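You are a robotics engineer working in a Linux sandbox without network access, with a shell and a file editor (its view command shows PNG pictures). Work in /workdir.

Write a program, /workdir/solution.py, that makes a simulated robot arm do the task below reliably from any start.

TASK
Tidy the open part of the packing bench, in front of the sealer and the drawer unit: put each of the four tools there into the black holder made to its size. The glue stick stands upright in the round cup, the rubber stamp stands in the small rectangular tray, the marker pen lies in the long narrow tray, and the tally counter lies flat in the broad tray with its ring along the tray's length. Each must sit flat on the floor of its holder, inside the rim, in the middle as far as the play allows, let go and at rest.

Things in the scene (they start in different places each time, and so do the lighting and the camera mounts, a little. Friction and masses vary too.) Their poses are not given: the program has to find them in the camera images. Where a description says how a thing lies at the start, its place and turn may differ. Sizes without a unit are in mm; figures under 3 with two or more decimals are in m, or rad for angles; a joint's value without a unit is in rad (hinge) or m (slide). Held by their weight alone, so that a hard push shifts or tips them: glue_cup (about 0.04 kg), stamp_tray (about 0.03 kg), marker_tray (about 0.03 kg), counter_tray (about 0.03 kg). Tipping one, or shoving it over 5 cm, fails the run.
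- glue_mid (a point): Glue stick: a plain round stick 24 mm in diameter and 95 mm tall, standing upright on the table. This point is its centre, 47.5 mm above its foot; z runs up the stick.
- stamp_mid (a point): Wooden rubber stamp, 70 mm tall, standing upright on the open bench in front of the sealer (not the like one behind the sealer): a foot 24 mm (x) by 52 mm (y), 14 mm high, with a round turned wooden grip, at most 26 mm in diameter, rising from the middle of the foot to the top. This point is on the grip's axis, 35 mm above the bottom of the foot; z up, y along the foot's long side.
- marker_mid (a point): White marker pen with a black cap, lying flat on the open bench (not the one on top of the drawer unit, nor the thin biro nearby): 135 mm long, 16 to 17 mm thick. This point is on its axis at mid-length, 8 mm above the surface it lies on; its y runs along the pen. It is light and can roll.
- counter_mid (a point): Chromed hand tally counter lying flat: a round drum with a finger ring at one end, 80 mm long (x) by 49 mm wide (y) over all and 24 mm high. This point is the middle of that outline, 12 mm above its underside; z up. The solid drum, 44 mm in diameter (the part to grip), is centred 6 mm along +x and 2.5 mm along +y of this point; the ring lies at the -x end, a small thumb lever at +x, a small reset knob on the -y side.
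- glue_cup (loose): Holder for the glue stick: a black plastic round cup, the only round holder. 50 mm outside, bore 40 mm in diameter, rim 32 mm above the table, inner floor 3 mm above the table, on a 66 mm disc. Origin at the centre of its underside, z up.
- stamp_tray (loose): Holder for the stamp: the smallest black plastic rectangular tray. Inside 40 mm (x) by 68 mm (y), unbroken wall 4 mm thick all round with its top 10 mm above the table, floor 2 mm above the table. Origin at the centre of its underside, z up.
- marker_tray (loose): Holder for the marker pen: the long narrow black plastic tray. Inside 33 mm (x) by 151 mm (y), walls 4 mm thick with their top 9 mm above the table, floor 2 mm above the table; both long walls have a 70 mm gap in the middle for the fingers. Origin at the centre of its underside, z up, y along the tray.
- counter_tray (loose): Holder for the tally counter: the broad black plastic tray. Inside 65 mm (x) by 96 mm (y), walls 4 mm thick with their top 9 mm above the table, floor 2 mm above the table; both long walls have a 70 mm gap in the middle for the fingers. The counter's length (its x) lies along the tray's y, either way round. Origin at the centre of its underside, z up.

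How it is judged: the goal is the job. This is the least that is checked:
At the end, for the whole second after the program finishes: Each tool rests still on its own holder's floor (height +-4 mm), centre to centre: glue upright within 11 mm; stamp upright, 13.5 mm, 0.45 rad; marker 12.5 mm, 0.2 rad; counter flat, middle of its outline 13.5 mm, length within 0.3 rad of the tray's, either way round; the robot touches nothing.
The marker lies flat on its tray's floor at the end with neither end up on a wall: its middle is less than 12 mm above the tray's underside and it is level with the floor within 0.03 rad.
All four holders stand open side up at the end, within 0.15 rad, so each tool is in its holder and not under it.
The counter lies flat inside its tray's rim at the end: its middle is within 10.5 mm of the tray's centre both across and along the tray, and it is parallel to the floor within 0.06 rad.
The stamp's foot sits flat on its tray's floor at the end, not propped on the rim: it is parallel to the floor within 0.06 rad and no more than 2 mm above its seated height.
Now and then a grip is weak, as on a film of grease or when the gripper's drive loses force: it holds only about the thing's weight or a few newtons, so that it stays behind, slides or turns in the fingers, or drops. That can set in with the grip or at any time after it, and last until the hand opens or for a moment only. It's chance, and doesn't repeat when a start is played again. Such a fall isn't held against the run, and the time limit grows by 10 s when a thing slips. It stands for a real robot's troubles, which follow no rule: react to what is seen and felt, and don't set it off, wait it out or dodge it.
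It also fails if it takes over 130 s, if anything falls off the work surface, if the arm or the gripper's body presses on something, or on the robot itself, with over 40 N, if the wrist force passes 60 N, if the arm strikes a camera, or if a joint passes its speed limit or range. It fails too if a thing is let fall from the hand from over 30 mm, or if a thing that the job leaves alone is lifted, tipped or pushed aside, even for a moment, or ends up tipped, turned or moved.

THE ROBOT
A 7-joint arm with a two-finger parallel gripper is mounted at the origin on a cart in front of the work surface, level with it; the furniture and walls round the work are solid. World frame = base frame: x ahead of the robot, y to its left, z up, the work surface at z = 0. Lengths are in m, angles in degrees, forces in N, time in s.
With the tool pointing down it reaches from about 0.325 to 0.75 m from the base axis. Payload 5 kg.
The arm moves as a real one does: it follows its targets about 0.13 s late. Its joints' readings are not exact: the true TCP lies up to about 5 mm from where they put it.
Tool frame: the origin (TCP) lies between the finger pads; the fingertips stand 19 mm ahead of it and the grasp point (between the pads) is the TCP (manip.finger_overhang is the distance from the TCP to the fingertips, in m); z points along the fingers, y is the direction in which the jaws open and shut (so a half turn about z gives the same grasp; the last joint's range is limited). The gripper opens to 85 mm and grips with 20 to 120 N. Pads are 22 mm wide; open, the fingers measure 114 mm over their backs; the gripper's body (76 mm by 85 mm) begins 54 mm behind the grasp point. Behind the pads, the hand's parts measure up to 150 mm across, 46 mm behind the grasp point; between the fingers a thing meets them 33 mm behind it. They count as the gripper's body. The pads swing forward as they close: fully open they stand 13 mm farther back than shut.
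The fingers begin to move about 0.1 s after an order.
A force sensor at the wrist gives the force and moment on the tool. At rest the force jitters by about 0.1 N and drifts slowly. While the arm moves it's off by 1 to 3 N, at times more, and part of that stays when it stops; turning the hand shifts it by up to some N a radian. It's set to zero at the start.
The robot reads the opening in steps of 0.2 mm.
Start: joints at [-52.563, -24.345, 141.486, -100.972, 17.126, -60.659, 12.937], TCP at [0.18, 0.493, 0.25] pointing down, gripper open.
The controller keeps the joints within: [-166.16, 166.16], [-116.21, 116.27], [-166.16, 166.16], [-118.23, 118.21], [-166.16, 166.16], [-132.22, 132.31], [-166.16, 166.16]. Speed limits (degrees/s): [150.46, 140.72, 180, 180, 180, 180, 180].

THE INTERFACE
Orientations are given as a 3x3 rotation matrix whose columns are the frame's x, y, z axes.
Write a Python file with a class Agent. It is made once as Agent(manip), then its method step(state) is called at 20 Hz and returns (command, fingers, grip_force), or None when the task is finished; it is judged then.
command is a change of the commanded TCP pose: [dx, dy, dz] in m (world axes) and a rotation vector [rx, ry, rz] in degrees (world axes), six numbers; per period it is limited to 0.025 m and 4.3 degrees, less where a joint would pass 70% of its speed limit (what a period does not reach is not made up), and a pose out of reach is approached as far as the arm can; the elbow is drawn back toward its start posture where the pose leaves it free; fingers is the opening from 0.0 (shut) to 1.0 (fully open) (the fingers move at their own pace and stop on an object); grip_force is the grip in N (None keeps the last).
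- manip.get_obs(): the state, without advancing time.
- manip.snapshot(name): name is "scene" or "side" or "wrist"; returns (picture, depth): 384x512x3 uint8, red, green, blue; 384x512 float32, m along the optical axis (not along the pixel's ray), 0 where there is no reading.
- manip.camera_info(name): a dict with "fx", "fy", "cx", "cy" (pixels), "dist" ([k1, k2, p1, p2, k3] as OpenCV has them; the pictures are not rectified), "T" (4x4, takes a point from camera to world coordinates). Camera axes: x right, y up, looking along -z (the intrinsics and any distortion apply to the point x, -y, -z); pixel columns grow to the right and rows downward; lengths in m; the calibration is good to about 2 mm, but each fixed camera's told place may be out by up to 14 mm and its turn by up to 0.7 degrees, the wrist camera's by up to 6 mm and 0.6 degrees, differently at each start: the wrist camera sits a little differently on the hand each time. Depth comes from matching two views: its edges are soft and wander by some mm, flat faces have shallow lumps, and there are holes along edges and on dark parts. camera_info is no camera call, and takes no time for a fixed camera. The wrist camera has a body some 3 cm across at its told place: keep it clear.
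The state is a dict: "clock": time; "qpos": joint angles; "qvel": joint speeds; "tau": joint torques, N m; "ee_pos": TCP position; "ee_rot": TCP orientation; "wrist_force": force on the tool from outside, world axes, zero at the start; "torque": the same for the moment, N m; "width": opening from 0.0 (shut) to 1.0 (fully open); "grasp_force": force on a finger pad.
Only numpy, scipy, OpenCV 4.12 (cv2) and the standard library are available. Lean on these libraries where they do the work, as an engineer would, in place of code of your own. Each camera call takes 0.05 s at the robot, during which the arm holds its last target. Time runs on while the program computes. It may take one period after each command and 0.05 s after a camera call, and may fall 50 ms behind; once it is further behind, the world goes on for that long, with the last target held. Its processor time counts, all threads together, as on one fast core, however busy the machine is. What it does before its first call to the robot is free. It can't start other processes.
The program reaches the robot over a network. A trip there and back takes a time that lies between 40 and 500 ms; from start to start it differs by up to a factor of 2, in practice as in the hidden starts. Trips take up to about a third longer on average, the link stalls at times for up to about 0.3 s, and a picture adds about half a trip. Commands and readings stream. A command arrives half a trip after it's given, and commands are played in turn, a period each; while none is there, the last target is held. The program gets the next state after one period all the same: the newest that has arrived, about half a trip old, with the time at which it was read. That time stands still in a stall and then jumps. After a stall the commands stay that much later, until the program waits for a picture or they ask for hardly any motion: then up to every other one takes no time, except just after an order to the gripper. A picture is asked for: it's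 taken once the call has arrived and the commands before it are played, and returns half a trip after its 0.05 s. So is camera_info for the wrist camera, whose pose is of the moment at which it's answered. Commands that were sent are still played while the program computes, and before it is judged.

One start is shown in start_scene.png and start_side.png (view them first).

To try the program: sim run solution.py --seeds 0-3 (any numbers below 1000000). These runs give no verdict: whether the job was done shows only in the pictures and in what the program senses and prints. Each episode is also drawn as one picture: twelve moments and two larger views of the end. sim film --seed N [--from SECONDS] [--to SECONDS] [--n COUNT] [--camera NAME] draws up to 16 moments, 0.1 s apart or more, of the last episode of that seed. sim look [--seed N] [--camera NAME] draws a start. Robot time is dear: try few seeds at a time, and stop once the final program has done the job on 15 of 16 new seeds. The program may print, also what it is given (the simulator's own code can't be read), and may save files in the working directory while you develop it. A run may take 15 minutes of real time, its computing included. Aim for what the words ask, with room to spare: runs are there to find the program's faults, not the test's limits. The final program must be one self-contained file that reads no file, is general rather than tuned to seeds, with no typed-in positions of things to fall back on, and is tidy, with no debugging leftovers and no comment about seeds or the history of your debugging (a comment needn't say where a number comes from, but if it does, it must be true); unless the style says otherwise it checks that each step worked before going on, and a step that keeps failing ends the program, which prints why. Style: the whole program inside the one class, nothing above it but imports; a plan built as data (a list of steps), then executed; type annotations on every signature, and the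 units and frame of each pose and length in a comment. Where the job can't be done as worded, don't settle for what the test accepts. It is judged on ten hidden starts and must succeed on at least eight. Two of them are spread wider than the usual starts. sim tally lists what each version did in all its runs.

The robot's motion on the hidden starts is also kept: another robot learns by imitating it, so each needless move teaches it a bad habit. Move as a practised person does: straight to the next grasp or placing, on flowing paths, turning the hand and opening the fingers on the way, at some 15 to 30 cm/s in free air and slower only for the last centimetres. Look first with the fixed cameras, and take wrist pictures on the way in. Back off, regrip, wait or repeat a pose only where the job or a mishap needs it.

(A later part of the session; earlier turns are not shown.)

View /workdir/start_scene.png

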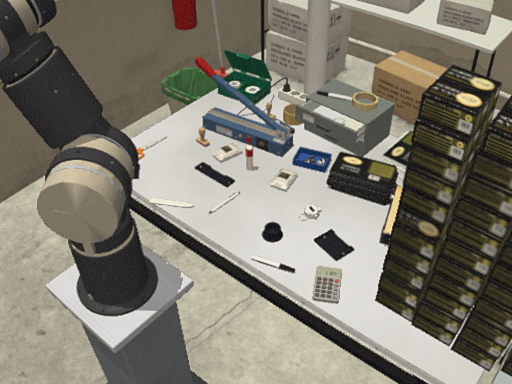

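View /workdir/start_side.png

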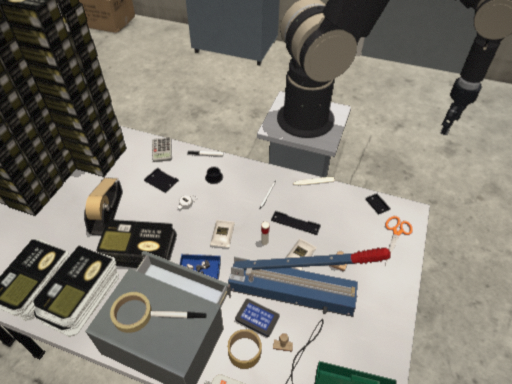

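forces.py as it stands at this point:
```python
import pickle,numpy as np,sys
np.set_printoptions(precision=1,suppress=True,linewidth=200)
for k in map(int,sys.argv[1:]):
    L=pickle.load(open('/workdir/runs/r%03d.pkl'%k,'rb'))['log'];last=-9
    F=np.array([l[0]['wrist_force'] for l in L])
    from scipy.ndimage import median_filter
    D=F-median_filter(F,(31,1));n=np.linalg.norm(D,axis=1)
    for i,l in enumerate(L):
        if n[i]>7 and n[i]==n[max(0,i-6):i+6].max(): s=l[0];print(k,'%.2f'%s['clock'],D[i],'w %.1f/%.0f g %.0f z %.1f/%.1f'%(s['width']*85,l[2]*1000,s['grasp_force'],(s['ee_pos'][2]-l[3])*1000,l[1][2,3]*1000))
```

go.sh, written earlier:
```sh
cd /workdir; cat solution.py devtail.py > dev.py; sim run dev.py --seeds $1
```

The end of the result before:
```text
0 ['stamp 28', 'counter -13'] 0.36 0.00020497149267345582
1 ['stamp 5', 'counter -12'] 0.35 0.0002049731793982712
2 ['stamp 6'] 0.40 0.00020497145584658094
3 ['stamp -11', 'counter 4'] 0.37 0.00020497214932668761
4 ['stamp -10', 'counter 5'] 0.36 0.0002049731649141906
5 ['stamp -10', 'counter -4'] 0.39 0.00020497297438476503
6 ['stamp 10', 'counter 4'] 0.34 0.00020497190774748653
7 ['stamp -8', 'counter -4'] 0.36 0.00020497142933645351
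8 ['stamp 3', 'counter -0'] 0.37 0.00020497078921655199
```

```bash
cd /workdir; bash go.sh 9-12; python3 forces.py 9 10 11 12; python3 show.py 9
```

View /workdir/pics/p.png

```text
seed 9: ran (30.68 s, 0.57 s of it while the program computed)
  peaks (forces smoothed over 0.04 s; joint_speed as a share of its limit): {'wrist_N': 34.02, 'joint_speed': 0.66}
  printed:
      2.7 find marker True [332.3 322.7   8. ] moved [-0.   6.4] zz 1.00 dyaw -3 fit 1.00 0.98 lag [ 1.1 -1.7 -0.7]
      6.8   held True [-0.8 -0.6  0.4] [ 5.9 -0.7  0.8] fit 1.00 1.00 w 14.4 lag [ 0.2 -0.9 -0.7]
      6.8   holder True [ 473.4 -101.8] moved [ 1.4 -1.1] 1.00 32
      8.3   seat 1.00 [ 0.8  0.2 -1.3] tilt 0.004 twist 0.005 lean 8 q [-141.  -52.  152. -106.   36.  -40. -127.] lag [ 1.2 -0.4 -0. ]
     10.0 find glue True [543.1  62.   47.5] moved [-2.7 -2. ] zz 1.00 dyaw -2 fit 1.00 1.00 lag [-0.5 -3.2 -1.9]
     11.7     ~force 2.5 -> 24.0 w 23.7 z 74
     13.6   held True [-0.3  0.4  1.2] [-0.9 -0.2 -0.9] fit 1.00 1.00 w 23.7 lag [-0.6 -2.  -2.2]
     13.6   holder True [645.5 261.3] moved [10.  -9.5] 1.00 43
     15.2   seat 1.00 [ 0.7 -0.8 -1.2] tilt 0.017 twist 0.000 lean 1 q [-124.  -61.  154.  -64.   26.  -61.  -90.] lag [ 0.2 -1.2 -0.5]
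     16.9 find counter True [648.1  50.6  12. ] moved [-2.5 -5. ] zz 1.00 dyaw 1 fit 1.00 1.00 lag [ 0.5 -1.5 -0.3]
     20.4   held True [ 0.7  1.6 -0.2] [-0.2 -0.7 -2.3] fit 1.00 1.00 w 41.2 lag [ 0.4 -2.2  1. ]
     20.4   holder True [ 597.5 -222.2] moved [-2.  -1.9] 1.00 57
     22.0   seat 1.00 [ 0.2 -1.3  0.1] tilt 0.006 twist 0.030 lean 1 q [-164.  -57.  159.  -81.   25.  -46. -110.] lag [ 1.4 -1.2  1.1]
     23.7 find stamp True [ 533.7 -371.    35. ] moved [-0.1  1.1] zz 1.00 dyaw -10 fit 1.00 1.00 lag [-0.2 -1.8 -0.9]
     27.0   held True [-0.3  0.5  0.3] [ 1.4 -0.3 -0. ] fit 1.00 1.00 w 23.5 lag [ 3.  -0.4  1.3]
     27.0   holder True [ 418.3 -200.2] moved [-1.9  0.3] 1.00 54
     28.5   seat 1.00 [ 0.2 -1.4 -0.2] tilt 0.001 twist 0.009 lean 10 q [-142.  -56.  136. -112.   48.  -44.  -60.] lag [ 0.6 -1.3 -0.2]
    All four tools are in their holders.
    saved r011
seed 10: ran (32.28 s, 0.5 s of it while the program computed)
  peaks (forces smoothed over 0.04 s; joint_speed as a share of its limit): {'wrist_N': 25.21, 'joint_speed': 0.6}
  printed:
      2.6 find stamp True [382.4 278.6  35. ] moved [-5.5 -8.7] zz 1.00 dyaw -13 fit 0.98 1.00 lag [-4.2  1.7  1.9]
      7.8   held True [ 0.3  0.4 -1.1] [ 0.9  0.1 -2. ] fit 1.00 1.00 w 23.5 lag [-1.3 -0.1 -1.3]
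      7.8   holder True [ 510.1 -340.7] moved [-7.7 -2.9] 0.96 42
      9.3   seat 1.00 [1.7 1.7 0. ] tilt 0.016 twist 0.010 lean 5 q [-163.  -64.  135.  -86.   46.  -52.  -80.] lag [1.3 1.3 0.7]
     10.6 find counter True [ 557.2 -243.5   12. ] moved [-14.7  -2.6] zz 1.00 dyaw 9 fit 0.99 1.00 lag [0.8 0.6 0.6]
     14.4   held True [ 0.1 -0.4 -0.8] [-0.4 -0.8 -1.4] fit 1.00 1.00 w 41.4 lag [0.1 1.6 0.8]
     14.4   holder True [546.2 146.6] moved [-3.5 -5.8] 1.00 67
     15.9   seat 1.00 [1.1 1.1 0.2] tilt 0.010 twist 0.023 lean 1 q [-117.  -58.  144.  -97.   49.  -41.   26.] lag [0.7 1.  0.2]
     17.6 find glue True [655.3  18.2  47.5] moved [-4.3 -3.9] zz 1.00 dyaw -60 fit 1.00 1.00 lag [-0.1 -0.7  0.7]
     21.1   held True [ 0.5 -1.1 -0. ] [ 0.3 -0.1  5.8] fit 1.00 1.00 w 23.7 lag [1.  1.4 0.4]
     21.1   holder True [ 453.7 -169.8] moved [-4.2 -6.3] 1.00 40
     22.7   seat 1.00 [ 0.8 -0.1 -0.6] tilt 0.015 twist 0.000 lean 0 q [-150.  -37.  156. -116.   27.  -32.   11.] lag [0.9 1.5 0.6]
     24.8 find marker True [416.4 129.3   8. ] moved [-5.9 -6.4] zz 1.00 dyaw 4 fit 1.00 1.00 lag [0.1 1.3 0.3]
     28.8   held True [-1.3 -0.7  0.1] [ 2.7 -0.1 -0.3] fit 1.00 1.00 w 14.8 lag [-0.9  0.3  1.1]
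     28.8   holder True [ 354.6 -249.2] moved [-7.7 -3.1] 1.00 33
     30.2   seat 1.00 [ 1.7  1.3 -1.3] tilt 0.003 twist 0.014 lean 6 q [-163.  -48.  151. -116.   48.  -35.   23.] lag [1.3 0.8 0.7]
    All four tools are in their holders.
    saved r009
seed 11: stopped at 19.47 s: the arm or the gripper's body pressed on something with over 40 N (gripper body on glue_c0) (19.47 s, 0.39 s of it while the program computed)
  peaks (forces smoothed over 0.04 s; joint_speed as a share of its limit): {'wrist_N': 54.18, 'joint_speed': 0.56}
  printed:
      2.7 find counter True [401.7 292.4  12. ] moved [-11.2   4.5] zz 1.00 dyaw 2 fit 1.00 1.00 lag [ 0.1 -3.2 -0.5]
      4.3     ~force 21.5 -> 7.6 w 42.0 z 23
      4.6     ~force 5.3 -> 0.0 w 32.2 z 47
    4.9 s: carry counter: it slipped out of the fingers.
      5.8 find counter True [401.5 290.5  12. ] moved [-2.6  2.6] zz 1.00 dyaw 7 fit 0.99 1.00 lag [ 0.3 -0.3  1. ]
      9.6   held True [ 0.3  0.6 -0.7] [ 0.1 -0.6 -1.1] fit 1.00 1.00 w 41.4 lag [-0.4  0.3  1.1]
      9.6   holder True [617.   25.8] moved [1.6 2.9] 1.00 54
     11.1   seat 1.00 [ 0.4 -0.   0.1] tilt 0.004 twist 0.012 lean 1 q [-138.  -57.  154.  -86.   33.  -43.  -43.] lag [ 0.4 -1.6 -0.9]
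     12.7 find glue True [529.9  97.   47.5] moved [2.5 7.9] zz 1.00 dyaw -79 fit 1.00 1.00 lag [ 0.5 -2.1 -0.7]
     16.4   held True [-1.1 -2.1  0. ] [ 1.1 -0.1  9.5] fit 1.00 1.00 w 23.7 lag [0.4 3.2 0.7]
     16.4   holder True [ 390.2 -209.3] moved [-2.6  3.7] 1.00 23
     17.3     ~force 24.3 -> 29.8 w 23.7 z 105
    17.3 s: place glue: the hand met something on the way down.
     17.5     ~force 27.7 -> 24.6 w 23.7 z 94
     18.5   held True [  1.2   0.1 -10.2] [-0.6 -4.1  1.1] fit 1.00 1.00 w 23.7 lag [-0.9  1.7 -0.6]
     18.5   holder True [ 388.3 -207.3] moved [-1.9  2. ] 1.00 25
     19.4     ~force 24.6 -> 29.8 w 23.7 z 85
seed 12: ran (32.08 s, 0.57 s of it while the program computed)
  peaks (forces smoothed over 0.04 s; joint_speed as a share of its limit): {'wrist_N': 31.38, 'joint_speed': 0.42}
  printed:
      3.2 find counter True [539.  214.6  12. ] moved [ -1.8 -10.1] zz 1.00 dyaw 5 fit 1.00 0.98 lag [-0.3  1.6  1.3]
      6.5   held True [0.9 0.7 0.2] [-0.2 -0.4 -2. ] fit 1.00 1.00 w 41.0 lag [1.2 2.8 3.7]
      6.5   holder True [435.4 160.3] moved [-3.9 -0.2] 1.00 72
      8.0   seat 0.96 [-1.1  2.   0.1] tilt 0.003 twist 0.037 lean 6 q [-118.  -42.  164. -114.   35.  -29. -116.] lag [0.9 1.1 1.8]
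      9.8 find marker True [651.5  44.9   8. ] moved [-3.5 -8.2] zz 1.00 dyaw -2 fit 1.00 0.99 lag [-0.4 -0.9  0.7]
     13.4   held True [-1.5  1.1  0.1] [ 0.8 -0.6  0.3] fit 1.00 1.00 w 14.6 lag [0.6 0.9 0.2]
     13.4   holder True [ 421.4 -249. ] moved [-4.7 -2.8] 1.00 32
     14.9   seat 1.00 [ 1.4  0.3 -1.3] tilt 0.004 twist 0.033 lean 1 q [-161.  -47.  154. -114.   43.  -28. -105.] lag [1.4 0.7 1.4]
     16.8 find glue True [ 541.4 -419.2   47.5] moved [-3.7 -2.8] zz 1.00 dyaw 74 fit 0.99 1.00 lag [-0.9 -0.2  0.7]
     20.6   held True [0.5 0.7 0.4] [-1.5 -0.2 -2.6] fit 1.00 1.00 w 23.7 lag [1.  0.7 0.6]
     20.6   holder True [ 467.  -114.7] moved [-5.1 -4.4] 1.00 41
     22.1   seat 0.96 [ 0.8  1.6 -0.9] tilt 0.007 twist 0.000 lean 20 q [-123.  -55.  137. -113.   32.  -41.  -76.] lag [0.5 0.9 0.7]
     23.9 find stamp True [ 636.5 -292.7   35. ] moved [-0.9 -0.3] zz 1.00 dyaw 1 fit 1.00 1.00 lag [-1.5 -2.   0.3]
     28.4   held True [ 1.1  0.2 -0.2] [ 0.1  1.1 -2. ] fit 1.00 1.00 w 23.5 lag [-0.7 -0.2  0.5]
     28.4   holder True [605.9 289.5] moved [6.3 6.7] 1.00 31
     29.9   seat 1.00 [-2.  -0.2 -0. ] tilt 0.025 twist 0.042 lean 6 q [-120.  -66.  150.  -62.   34.  -66.   15.] lag [0.4 0.3 0.7]
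    All four tools are in their holders.
    saved r010
seed 9 drawn, picture: /workdir/pics/film_26_9.png
seed 10 drawn, picture: /workdir/pics/film_26_10.png
seed 11 drawn, picture: /workdir/pics/film_26_11.png
seed 12 drawn, picture: /workdir/pics/film_26_12.png
4 run
9 4.61 [-6.  -0.7 25.9] w 23.5/0 g 19 z 53.0/60.6
9 12.10 [-0.3  3.  19.8] w 41.4/0 g 19 z 23.6/30.8
9 19.23 [-0.1  3.5 21. ] w 23.7/0 g 24 z 74.7/75.8
9 26.48 [-1.7  1.1 24.3] w 14.8/0 g 23 z 25.2/44.0
10 4.64 [-6.9  1.1 32.3] w 41.2/0 g 19 z 25.7/24.0
10 11.23 [-5.5  2.3 24.9] w 14.6/0 g 22 z 23.8/23.5
10 18.39 [ 0.7  3.7 31.8] w 23.7/0 g 25 z 75.7/75.8
10 25.43 [ 1.5  1.9 22.3] w 23.5/0 g 18 z 53.7/54.3
11 4.29 [-4.8  0.5 34. ] w 14.4/0 g 23 z 23.3/29.8
11 11.69 [-0.7  3.5 25.9] w 23.7/0 g 24 z 74.3/75.8
11 18.38 [-2.6  5.8 25.9] w 41.4/0 g 18 z 23.6/23.1
11 25.37 [-3.9  3.4 19.8] w 23.5/0 g 19 z 53.3/60.6
Traceback (most recent call last):
  File "/workdir/forces.py", line 4, in <module>
    L=pickle.load(open('/workdir/runs/r%03d.pkl'%k,'rb'))['log'];last=-9
                  ~~~~^^^^^^^^^^^^^^^^^^^^^^^^^^^^^^^^^^
FileNotFoundError: [Errno 2] No such file or directory: '/workdir/runs/r012.pkl'
```

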